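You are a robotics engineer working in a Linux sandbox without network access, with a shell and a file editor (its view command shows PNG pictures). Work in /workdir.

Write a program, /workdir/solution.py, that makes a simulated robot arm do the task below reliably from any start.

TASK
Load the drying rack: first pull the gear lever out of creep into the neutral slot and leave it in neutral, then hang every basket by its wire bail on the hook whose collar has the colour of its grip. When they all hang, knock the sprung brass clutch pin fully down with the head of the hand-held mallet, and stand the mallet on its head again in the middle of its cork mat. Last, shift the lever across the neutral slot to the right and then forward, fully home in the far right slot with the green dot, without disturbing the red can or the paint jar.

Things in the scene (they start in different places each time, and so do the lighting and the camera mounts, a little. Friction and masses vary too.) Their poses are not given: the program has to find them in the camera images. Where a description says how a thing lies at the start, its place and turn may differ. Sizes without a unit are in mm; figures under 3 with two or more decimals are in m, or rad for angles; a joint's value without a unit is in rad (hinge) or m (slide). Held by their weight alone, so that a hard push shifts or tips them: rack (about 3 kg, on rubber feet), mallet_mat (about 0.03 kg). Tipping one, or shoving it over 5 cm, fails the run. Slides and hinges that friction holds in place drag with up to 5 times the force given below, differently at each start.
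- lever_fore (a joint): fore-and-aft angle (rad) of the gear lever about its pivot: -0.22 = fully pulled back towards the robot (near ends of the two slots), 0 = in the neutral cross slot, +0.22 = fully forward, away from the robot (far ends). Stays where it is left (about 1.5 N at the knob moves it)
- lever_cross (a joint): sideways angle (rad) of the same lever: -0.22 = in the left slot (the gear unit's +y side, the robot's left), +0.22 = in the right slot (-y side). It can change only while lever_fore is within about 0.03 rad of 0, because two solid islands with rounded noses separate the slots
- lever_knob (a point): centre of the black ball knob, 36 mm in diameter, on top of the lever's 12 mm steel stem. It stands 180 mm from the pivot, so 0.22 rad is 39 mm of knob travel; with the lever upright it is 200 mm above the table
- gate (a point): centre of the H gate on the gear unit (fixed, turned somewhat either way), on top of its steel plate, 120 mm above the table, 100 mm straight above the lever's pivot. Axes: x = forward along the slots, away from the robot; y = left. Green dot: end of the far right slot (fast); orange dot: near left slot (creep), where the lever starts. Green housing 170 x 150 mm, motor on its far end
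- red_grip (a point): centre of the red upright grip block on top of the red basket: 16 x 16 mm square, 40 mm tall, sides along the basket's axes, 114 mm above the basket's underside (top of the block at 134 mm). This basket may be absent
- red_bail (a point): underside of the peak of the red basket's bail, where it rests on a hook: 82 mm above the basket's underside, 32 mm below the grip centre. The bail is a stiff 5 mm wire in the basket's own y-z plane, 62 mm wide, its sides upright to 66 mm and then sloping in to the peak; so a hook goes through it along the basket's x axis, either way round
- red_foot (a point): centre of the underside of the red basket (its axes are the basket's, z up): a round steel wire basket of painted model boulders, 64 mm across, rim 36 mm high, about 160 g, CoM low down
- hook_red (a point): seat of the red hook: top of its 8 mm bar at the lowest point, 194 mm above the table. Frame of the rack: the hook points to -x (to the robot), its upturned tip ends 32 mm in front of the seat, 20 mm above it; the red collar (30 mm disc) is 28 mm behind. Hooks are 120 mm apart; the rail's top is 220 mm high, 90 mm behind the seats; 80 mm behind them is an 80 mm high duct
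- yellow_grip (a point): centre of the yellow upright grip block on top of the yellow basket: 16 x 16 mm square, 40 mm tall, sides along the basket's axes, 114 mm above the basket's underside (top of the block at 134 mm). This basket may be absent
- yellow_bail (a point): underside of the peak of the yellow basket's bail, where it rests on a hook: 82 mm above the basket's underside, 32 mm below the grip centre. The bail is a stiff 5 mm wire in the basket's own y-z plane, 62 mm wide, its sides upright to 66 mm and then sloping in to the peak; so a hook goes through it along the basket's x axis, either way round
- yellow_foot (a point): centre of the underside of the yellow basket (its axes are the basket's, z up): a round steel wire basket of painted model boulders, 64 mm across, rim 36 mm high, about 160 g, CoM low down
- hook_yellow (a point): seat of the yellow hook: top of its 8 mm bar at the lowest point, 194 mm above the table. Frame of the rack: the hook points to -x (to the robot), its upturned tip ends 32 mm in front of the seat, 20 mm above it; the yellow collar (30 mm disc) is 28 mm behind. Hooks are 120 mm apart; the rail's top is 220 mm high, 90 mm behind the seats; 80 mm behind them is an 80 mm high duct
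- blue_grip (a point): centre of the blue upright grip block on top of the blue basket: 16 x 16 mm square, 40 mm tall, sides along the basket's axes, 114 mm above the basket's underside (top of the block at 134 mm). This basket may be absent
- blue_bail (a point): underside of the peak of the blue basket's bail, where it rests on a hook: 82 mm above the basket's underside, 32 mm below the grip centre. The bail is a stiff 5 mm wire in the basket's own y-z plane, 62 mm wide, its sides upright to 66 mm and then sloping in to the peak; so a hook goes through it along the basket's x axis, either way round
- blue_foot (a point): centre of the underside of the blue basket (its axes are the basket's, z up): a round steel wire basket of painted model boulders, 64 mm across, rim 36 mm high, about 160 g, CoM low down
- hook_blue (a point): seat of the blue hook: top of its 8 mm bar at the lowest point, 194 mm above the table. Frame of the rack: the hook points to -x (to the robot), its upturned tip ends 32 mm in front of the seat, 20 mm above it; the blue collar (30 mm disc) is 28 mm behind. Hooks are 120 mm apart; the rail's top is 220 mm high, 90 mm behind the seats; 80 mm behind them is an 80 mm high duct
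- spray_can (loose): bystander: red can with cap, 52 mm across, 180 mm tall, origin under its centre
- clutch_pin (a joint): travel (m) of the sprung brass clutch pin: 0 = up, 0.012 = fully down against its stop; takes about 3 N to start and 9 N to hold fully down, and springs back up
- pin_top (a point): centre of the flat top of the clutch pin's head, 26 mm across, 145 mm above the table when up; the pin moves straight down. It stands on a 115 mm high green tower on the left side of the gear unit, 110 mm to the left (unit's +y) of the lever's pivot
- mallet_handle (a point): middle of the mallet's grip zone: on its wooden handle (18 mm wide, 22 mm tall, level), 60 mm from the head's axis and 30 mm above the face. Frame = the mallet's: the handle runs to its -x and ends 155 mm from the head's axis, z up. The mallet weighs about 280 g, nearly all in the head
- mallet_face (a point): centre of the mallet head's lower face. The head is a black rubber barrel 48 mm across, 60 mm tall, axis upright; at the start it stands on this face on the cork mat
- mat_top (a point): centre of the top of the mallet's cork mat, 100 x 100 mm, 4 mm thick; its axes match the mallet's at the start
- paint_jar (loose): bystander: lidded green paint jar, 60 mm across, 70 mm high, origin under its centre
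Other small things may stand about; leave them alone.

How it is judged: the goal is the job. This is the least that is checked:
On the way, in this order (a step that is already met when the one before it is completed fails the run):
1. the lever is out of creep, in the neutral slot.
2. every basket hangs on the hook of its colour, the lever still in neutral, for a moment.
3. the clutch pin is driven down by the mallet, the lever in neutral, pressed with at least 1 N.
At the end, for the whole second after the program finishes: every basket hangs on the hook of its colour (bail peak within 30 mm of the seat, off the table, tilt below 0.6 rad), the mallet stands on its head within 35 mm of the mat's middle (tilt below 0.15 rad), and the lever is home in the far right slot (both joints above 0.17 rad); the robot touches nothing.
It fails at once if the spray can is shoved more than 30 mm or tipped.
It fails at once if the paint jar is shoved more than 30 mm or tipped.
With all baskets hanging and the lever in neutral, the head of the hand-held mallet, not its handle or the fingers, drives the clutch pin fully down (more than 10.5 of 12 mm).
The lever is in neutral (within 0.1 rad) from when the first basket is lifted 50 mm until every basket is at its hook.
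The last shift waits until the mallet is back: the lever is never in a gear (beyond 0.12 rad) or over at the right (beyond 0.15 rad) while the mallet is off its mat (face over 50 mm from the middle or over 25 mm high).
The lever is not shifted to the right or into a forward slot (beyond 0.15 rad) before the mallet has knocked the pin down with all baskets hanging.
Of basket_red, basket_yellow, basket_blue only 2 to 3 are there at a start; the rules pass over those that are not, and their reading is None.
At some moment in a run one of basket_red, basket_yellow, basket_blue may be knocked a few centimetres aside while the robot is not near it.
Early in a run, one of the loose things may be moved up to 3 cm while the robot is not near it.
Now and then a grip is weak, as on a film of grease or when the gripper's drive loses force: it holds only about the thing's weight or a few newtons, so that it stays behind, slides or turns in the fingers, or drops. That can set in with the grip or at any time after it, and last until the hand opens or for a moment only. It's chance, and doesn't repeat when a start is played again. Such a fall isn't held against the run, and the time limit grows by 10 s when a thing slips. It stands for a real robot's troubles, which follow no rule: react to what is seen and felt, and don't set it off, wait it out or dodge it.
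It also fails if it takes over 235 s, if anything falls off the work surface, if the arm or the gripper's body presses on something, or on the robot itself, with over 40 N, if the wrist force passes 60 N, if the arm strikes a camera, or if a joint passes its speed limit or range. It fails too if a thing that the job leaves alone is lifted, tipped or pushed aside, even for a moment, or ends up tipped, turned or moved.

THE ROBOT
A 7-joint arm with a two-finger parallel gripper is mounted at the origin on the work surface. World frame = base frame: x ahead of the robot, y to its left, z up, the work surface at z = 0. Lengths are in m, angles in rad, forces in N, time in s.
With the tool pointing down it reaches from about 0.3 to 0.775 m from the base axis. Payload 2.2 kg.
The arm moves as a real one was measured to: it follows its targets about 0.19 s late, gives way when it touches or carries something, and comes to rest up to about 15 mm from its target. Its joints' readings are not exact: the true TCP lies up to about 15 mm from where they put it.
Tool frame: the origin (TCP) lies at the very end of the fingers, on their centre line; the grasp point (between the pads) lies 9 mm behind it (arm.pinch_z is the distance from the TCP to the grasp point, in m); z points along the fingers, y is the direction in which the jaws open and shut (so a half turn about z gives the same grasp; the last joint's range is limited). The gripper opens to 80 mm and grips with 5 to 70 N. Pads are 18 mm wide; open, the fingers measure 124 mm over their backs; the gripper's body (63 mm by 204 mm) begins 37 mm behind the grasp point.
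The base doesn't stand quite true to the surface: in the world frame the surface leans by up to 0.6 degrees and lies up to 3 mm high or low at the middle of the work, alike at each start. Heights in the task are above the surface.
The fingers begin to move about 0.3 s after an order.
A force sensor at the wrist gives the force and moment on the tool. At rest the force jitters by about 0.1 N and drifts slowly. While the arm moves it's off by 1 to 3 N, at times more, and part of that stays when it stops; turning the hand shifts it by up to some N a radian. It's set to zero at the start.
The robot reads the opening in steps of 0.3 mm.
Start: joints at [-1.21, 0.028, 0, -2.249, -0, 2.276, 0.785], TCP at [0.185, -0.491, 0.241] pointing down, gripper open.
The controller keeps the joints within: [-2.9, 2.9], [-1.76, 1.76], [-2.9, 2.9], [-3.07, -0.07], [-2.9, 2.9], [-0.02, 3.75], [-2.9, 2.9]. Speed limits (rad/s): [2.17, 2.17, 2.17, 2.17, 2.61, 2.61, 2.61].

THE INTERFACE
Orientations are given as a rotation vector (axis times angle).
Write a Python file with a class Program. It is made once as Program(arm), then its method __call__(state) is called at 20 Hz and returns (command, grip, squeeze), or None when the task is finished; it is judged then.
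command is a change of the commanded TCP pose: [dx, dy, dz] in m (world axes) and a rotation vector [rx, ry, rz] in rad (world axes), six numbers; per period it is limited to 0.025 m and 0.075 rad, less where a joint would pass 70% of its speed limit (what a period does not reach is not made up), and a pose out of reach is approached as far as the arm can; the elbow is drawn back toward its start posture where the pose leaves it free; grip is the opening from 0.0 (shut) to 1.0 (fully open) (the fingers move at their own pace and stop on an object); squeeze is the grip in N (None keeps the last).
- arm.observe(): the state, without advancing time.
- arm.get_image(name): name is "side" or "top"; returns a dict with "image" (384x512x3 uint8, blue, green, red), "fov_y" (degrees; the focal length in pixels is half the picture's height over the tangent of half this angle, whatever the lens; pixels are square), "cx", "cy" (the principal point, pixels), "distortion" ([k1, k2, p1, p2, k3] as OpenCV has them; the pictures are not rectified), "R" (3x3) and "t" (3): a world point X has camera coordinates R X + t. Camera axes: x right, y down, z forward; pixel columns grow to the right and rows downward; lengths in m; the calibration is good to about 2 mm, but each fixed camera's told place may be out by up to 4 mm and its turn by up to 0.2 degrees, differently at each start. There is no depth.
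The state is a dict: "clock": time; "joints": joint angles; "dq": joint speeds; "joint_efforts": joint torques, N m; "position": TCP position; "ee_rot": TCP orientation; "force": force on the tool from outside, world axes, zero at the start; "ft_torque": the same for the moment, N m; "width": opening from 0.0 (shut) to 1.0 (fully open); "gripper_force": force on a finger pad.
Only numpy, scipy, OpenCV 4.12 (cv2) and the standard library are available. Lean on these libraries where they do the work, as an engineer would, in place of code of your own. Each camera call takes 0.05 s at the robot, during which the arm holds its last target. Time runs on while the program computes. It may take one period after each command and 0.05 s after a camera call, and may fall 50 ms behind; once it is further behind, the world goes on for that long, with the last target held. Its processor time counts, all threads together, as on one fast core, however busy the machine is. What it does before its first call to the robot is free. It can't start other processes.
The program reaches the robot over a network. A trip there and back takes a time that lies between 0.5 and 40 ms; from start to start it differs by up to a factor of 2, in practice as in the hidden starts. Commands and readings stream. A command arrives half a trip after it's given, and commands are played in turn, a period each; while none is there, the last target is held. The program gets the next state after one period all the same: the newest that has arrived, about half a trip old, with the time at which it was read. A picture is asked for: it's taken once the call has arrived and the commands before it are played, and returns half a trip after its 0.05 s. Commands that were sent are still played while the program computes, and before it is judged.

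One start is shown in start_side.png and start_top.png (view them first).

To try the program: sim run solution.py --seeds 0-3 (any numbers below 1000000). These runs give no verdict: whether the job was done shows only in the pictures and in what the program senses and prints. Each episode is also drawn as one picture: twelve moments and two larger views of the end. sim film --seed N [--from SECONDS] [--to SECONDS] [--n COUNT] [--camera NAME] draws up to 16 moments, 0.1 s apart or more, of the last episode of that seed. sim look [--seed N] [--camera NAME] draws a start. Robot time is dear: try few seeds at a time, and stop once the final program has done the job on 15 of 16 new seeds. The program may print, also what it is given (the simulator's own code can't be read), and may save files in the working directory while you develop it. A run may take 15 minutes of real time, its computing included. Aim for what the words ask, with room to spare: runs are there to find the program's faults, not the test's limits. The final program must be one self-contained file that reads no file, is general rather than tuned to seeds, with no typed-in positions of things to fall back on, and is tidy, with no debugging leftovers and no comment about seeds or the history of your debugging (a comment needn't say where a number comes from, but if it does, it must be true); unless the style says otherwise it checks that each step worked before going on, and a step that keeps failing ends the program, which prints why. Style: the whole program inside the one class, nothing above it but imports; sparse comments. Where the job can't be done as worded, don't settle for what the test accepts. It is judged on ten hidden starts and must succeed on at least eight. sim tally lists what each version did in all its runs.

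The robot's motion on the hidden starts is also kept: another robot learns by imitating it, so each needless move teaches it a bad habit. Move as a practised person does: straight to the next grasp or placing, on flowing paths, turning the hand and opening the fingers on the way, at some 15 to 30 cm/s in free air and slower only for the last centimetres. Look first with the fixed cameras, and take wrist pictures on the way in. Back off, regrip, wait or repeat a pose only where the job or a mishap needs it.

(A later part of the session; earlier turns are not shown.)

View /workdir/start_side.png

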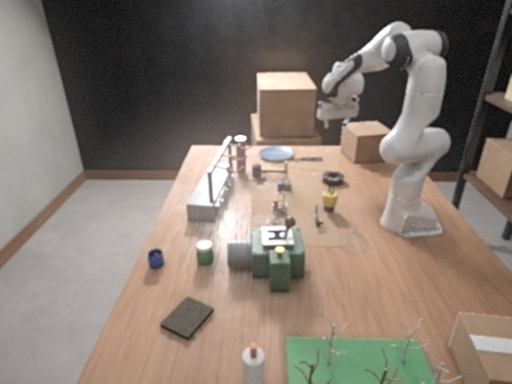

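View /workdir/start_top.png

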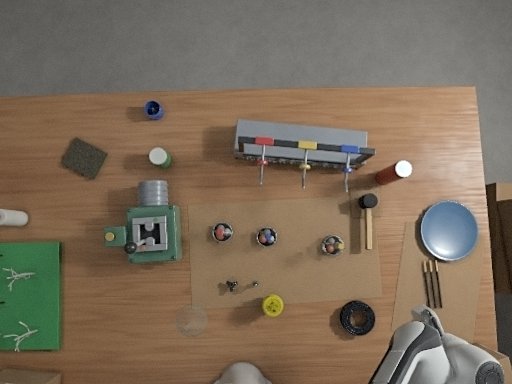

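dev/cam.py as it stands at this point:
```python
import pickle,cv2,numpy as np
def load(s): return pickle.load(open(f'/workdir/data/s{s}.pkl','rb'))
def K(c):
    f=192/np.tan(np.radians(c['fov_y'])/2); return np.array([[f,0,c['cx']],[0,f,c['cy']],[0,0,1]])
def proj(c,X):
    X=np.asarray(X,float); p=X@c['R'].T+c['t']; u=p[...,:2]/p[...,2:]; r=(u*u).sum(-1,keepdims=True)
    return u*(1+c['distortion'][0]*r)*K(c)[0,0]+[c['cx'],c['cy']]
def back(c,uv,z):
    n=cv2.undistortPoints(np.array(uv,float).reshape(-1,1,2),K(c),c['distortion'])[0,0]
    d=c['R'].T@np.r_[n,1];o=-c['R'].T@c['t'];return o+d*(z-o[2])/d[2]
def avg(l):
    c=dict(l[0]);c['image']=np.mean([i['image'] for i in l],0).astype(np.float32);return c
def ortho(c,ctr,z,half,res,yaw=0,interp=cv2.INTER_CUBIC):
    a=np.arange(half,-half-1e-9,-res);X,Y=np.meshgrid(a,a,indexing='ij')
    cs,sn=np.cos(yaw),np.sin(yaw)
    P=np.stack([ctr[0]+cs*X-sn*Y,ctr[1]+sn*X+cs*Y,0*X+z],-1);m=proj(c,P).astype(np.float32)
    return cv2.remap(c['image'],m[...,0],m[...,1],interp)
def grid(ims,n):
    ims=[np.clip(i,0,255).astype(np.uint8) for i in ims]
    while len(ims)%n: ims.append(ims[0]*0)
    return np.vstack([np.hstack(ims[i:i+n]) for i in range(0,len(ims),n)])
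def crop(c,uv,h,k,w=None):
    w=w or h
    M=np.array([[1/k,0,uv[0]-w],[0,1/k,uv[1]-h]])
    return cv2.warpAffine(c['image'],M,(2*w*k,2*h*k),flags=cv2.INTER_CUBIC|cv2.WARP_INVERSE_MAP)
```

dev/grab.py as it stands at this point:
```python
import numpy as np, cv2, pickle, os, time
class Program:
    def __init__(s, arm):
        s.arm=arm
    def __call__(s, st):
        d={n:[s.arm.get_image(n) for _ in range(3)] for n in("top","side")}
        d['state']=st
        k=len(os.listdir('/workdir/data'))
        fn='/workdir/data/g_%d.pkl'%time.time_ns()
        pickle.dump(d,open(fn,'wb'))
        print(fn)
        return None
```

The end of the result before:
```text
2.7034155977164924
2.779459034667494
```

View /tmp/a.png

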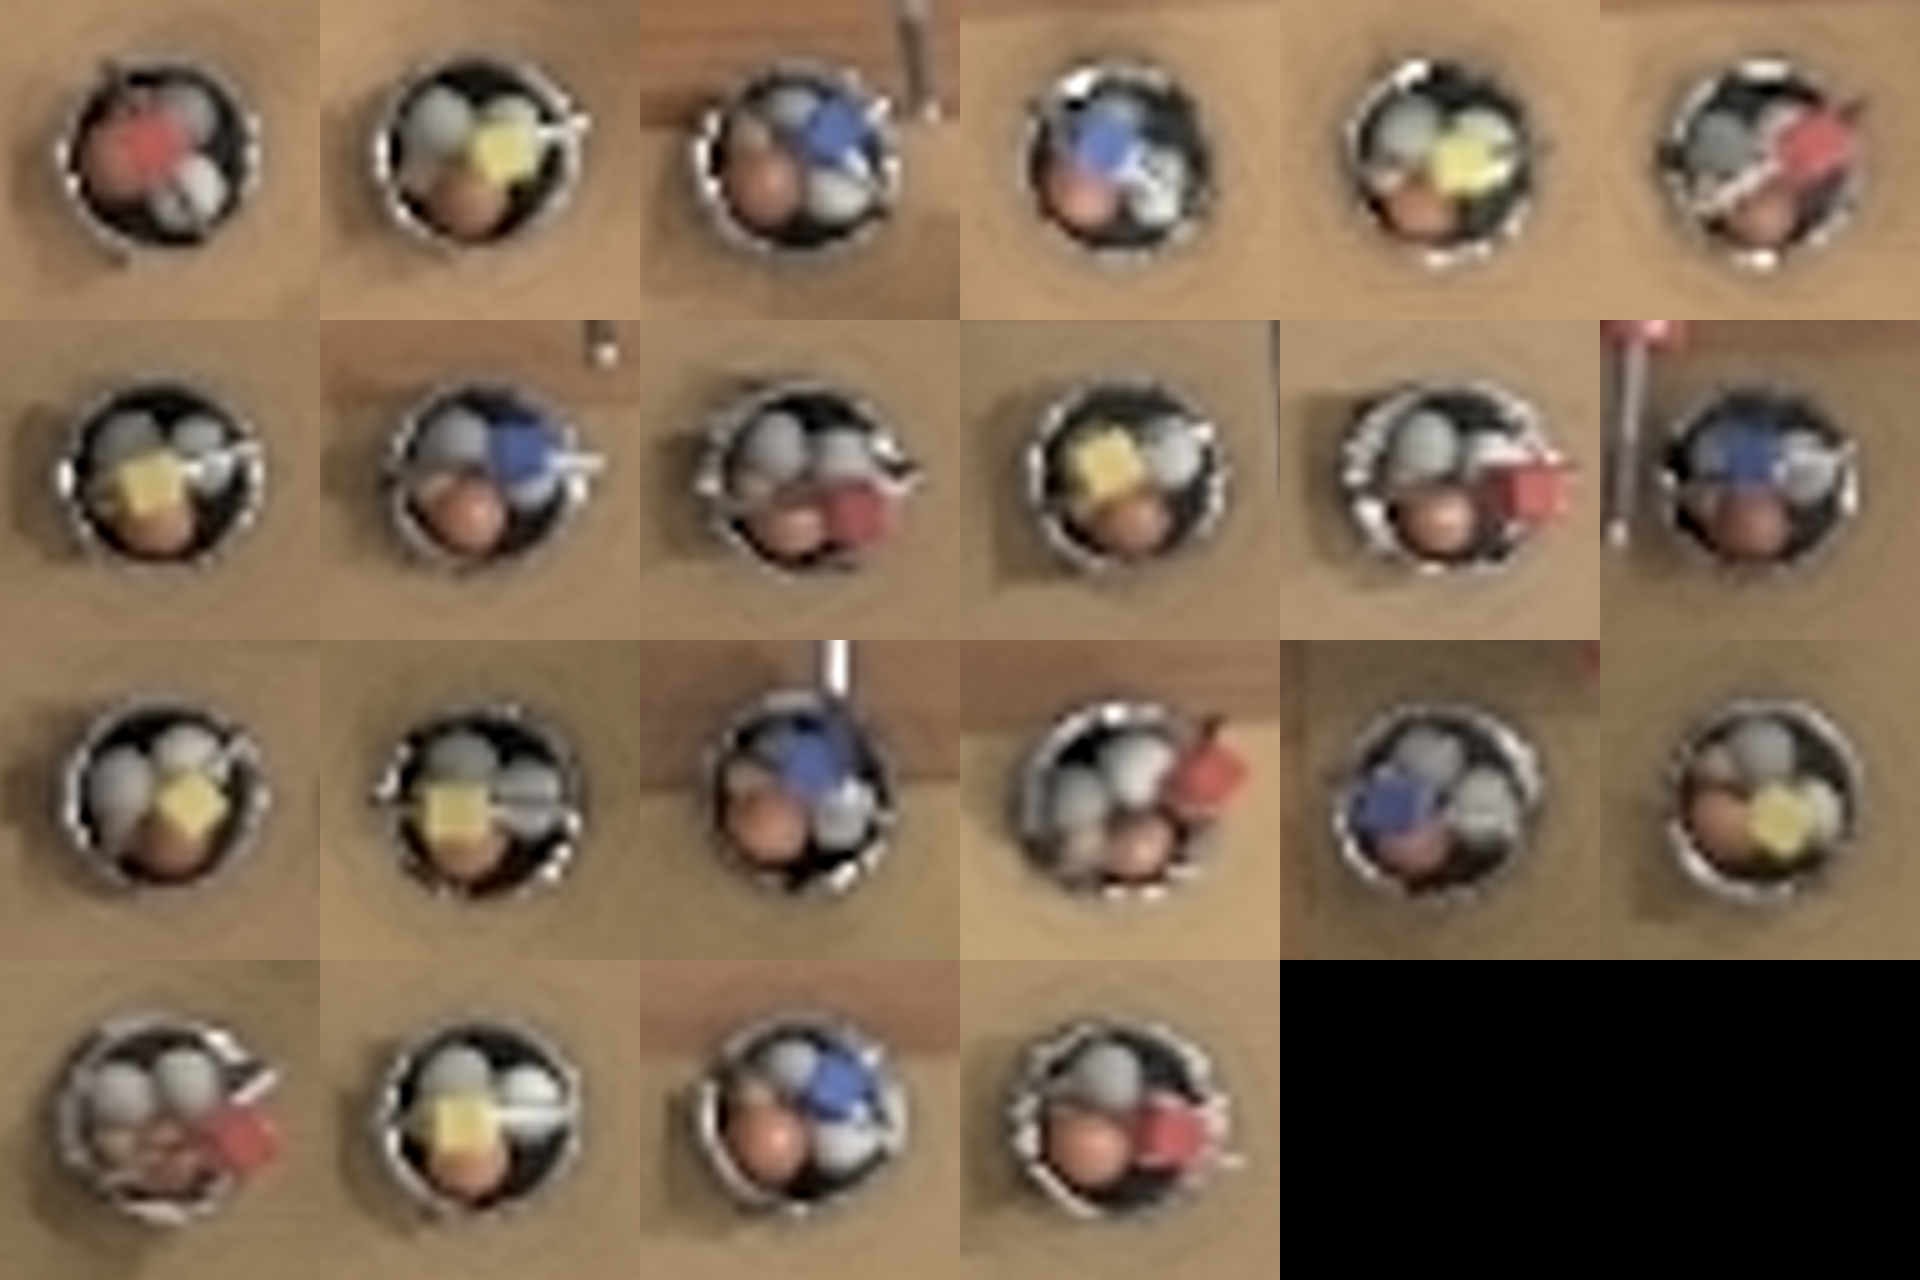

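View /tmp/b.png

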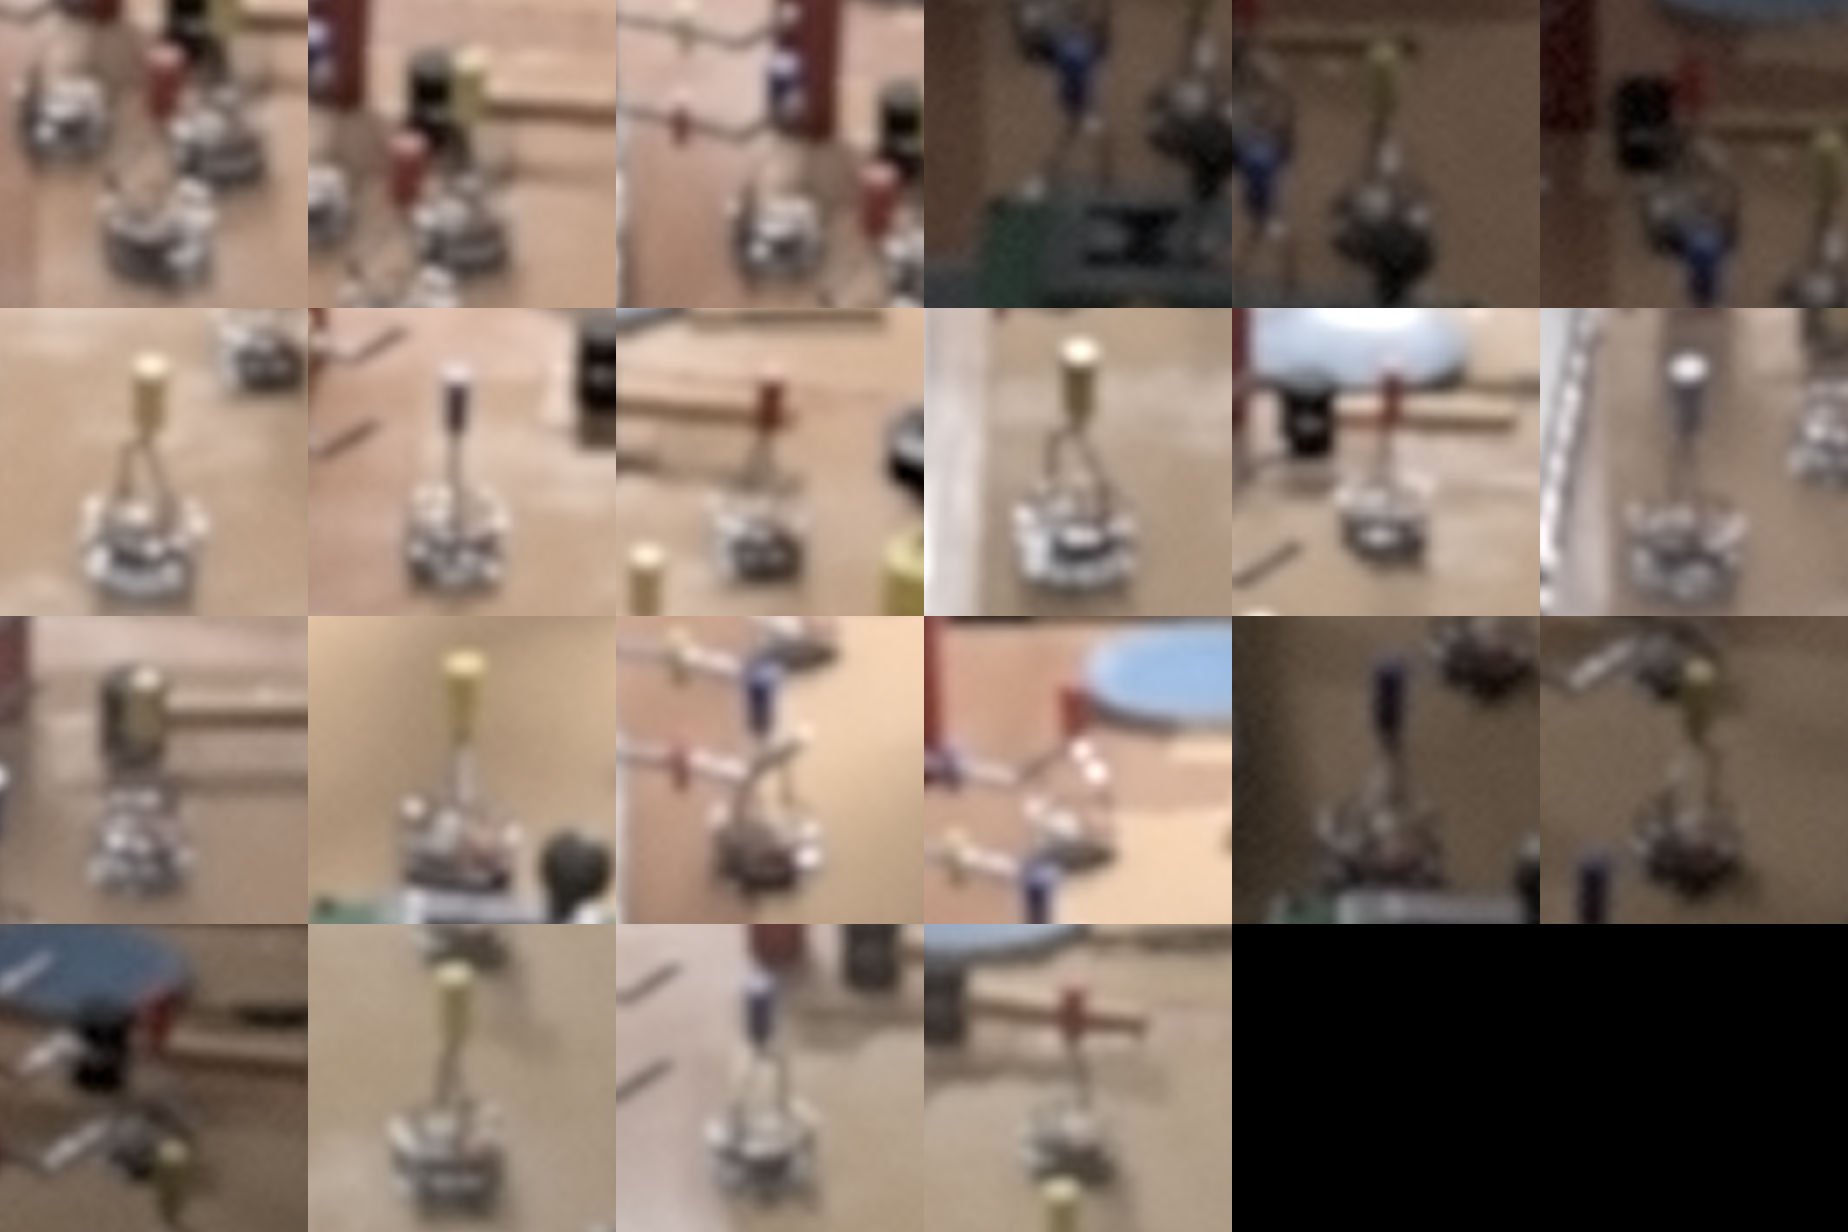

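```bash
cd /workdir; cat > dev/probe.py <<'E'
import numpy as np, cv2, pickle, os, time
from scipy.spatial.transform import Rotation as Ro
class Program:
    def __init__(s, arm):
        s.arm=arm; s.g=s.run(); s.log=[]; s.shots=[]
    def __call__(s, st):
        s.st=st
        r=next(s.g,None)
        if r is not None: s.log.append((st,s.p.copy(),s.R.as_rotvec()))
        return r
    def shot(s):
        s.shots.append(dict(state=s.st,top=s.arm.get_image('top'),side=s.arm.get_image('side'),cmd=s.p.copy()))
    def run(s):
        s.p=s.st['position'].copy(); s.R=Ro.from_rotvec(s.st['ee_rot'])
        s.shot()
        for x,y,z,a,g in [(.40,-.3,.27,0,.6),(.42,-.1,.27,0,.6),(.42,.1,.27,0,1),(.42,.3,.26,0,1),(.42,.3,.26,1.57,1),(.48,.1,.24,.8,.6),(.45,-.1,.19,-.8,.6),(.62,-.15,.27,0,.2),(.62,.1,.27,0,.2),(.45,0,.25,0,.6),(.42,-.1,.27,0,.6)]:
            p0=s.p.copy();R0=s.R;R1=Ro.from_euler('z',a)*Ro.from_euler('x',np.pi);w=(R1*R0.inv()).as_rotvec();d=np.array([x,y,z])-p0
            n=int(max(np.linalg.norm(d)/.18,np.linalg.norm(w)/.7,.8)*20)
            u0=0
            for i in range(1,n+21):
                t=min(i/n,1);u=t*t*(3-2*t);s.p=p0+u*d;s.R=Ro.from_rotvec(u*w)*R0
                yield np.r_[d,w]*(u-u0),g,20
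                u0=u
            print(np.round((s.st['position']-s.p)*1e3,1),np.round((Ro.from_rotvec(s.st['ee_rot'])*s.R.inv()).as_rotvec(),3),s.st['force'].round(1))
            s.shot()
        fn='/workdir/data/g_%d.pkl'%time.time_ns()
        pickle.dump(dict(log=s.log,shots=s.shots),open(fn,'wb'));print(fn)
E
time sim run dev/probe.py --seeds 1-2 | awk '{print} /^seed/{s=$2; sub(":","",s)} /pkl/{system("mv "$1" data/sp"s".pkl")}'
cat > dev/c.py <<'E'
from cam import *
for s,f in(('p1','a'),('p2','b')):
  o=[]
  for h in load(s)['shots'][1:11]:
    for n in('top','side'):
      c=h[n];P=h['state']['position'];uv=proj(c,P+[0,0,.05]);im=crop(c,uv,48,4)
      cv2.circle(im,tuple(np.int32((proj(c,P)-uv+48)*4)),3,(0,0,255),-1);o.append(im)
  cv2.imwrite(f'/tmp/{f}.png',grid(o[::2]+o[1::2],5))
E
cd dev; python3 c.py
```

View /tmp/a.png

View /tmp/b.png

```text
seed 1: ran (29.15 s)
  peaks (forces smoothed over 0.04 s; joint_speed as a share of its limit): {'wrist_N': 1.21, 'joint_speed': 0.44}
  printed:
    [ 1.6 -1.9 -3.1] [-0.021 -0.006 -0.007] [ 0.5  1.3 -0. ]
    [ 7.1 -2.6 -1.4] [ 0.002 -0.008  0.013] [0.6 0.9 0.2]
    [ 1.4 -0.6 -0. ] [ 0.011 -0.01   0.009] [0.2 0.9 0.2]
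    [-1.2 -2.4 -0.5] [0.013 0.005 0.008] [0.5 0.9 0.2]
    [-1.9 -1.3  0.1] [ 0.01   0.002 -0.017] [-0.6  1.6  0.2]
    [ 3.6  1.2 -0.3] [0.007 0.019 0.009] [0.  1.6 0. ]
    [0.3 0.6 2.5] [0.011 0.013 0.011] [0.4 0.4 0.1]
    [-0.1  0.3 -0.9] [-0.015 -0.015 -0.009] [ 0.4  0.9 -0.1]
    [ 2.2  0.  -2.9] [ 0.013 -0.006  0.008] [0.5 1.3 0.4]
    [ 3.7  0.2 -0.6] [-0.006  0.02  -0.009] [0.8 1.3 0.2]
    [ 9.3  0.1 -2.7] [ 0.002 -0.009 -0.012] [0.3 0.9 0. ]
    /workdir/data/g_1799188496508631496.pkl
seed 2: ran (28.92 s)
  peaks (forces smoothed over 0.04 s; joint_speed as a share of its limit): {'wrist_N': 1.21, 'joint_speed': 0.44}
  printed:
    [ 1.6 -1.9 -3.1] [-0.021 -0.006 -0.007] [-0.1  0.3  0. ]
    [ 7.1 -2.5 -1.4] [ 0.002 -0.008  0.013] [0.2 0.4 0.1]
    [ 1.4 -0.6 -0. ] [ 0.011 -0.01   0.009] [-0.2  0.4  0.3]
    [-1.2 -2.4 -0.5] [0.013 0.005 0.008] [-0.1  0.3  0. ]
    [-1.9 -1.3  0.1] [ 0.01   0.002 -0.017] [-0.4  0.4  0.2]
    [ 3.6  1.2 -0.3] [0.007 0.019 0.009] [-0.2  0.5 -0.1]
    [0.2 0.6 2.5] [0.011 0.013 0.011] [0.1 0.2 0.1]
    [-0.1  0.3 -0.9] [-0.015 -0.015 -0.009] [-0.2  0.1 -0.2]
    [ 2.2  0.  -2.9] [ 0.012 -0.006  0.008] [-0.   0.2  0.3]
    [ 3.7  0.2 -0.6] [-0.006  0.02  -0.009] [0.1 0.1 0.2]
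    [ 9.2  0.  -2.7] [ 0.002 -0.009 -0.012] [-0.  0.  0.]
    /workdir/data/g_1799188498951558451.pkl
seed 1 drawn, picture: /workdir/pics/film_20_1.png
seed 2 drawn, picture: /workdir/pics/film_20_2.png
2 run

real	0m23.711s
user	0m0.034s
sys	0m0.005s
```

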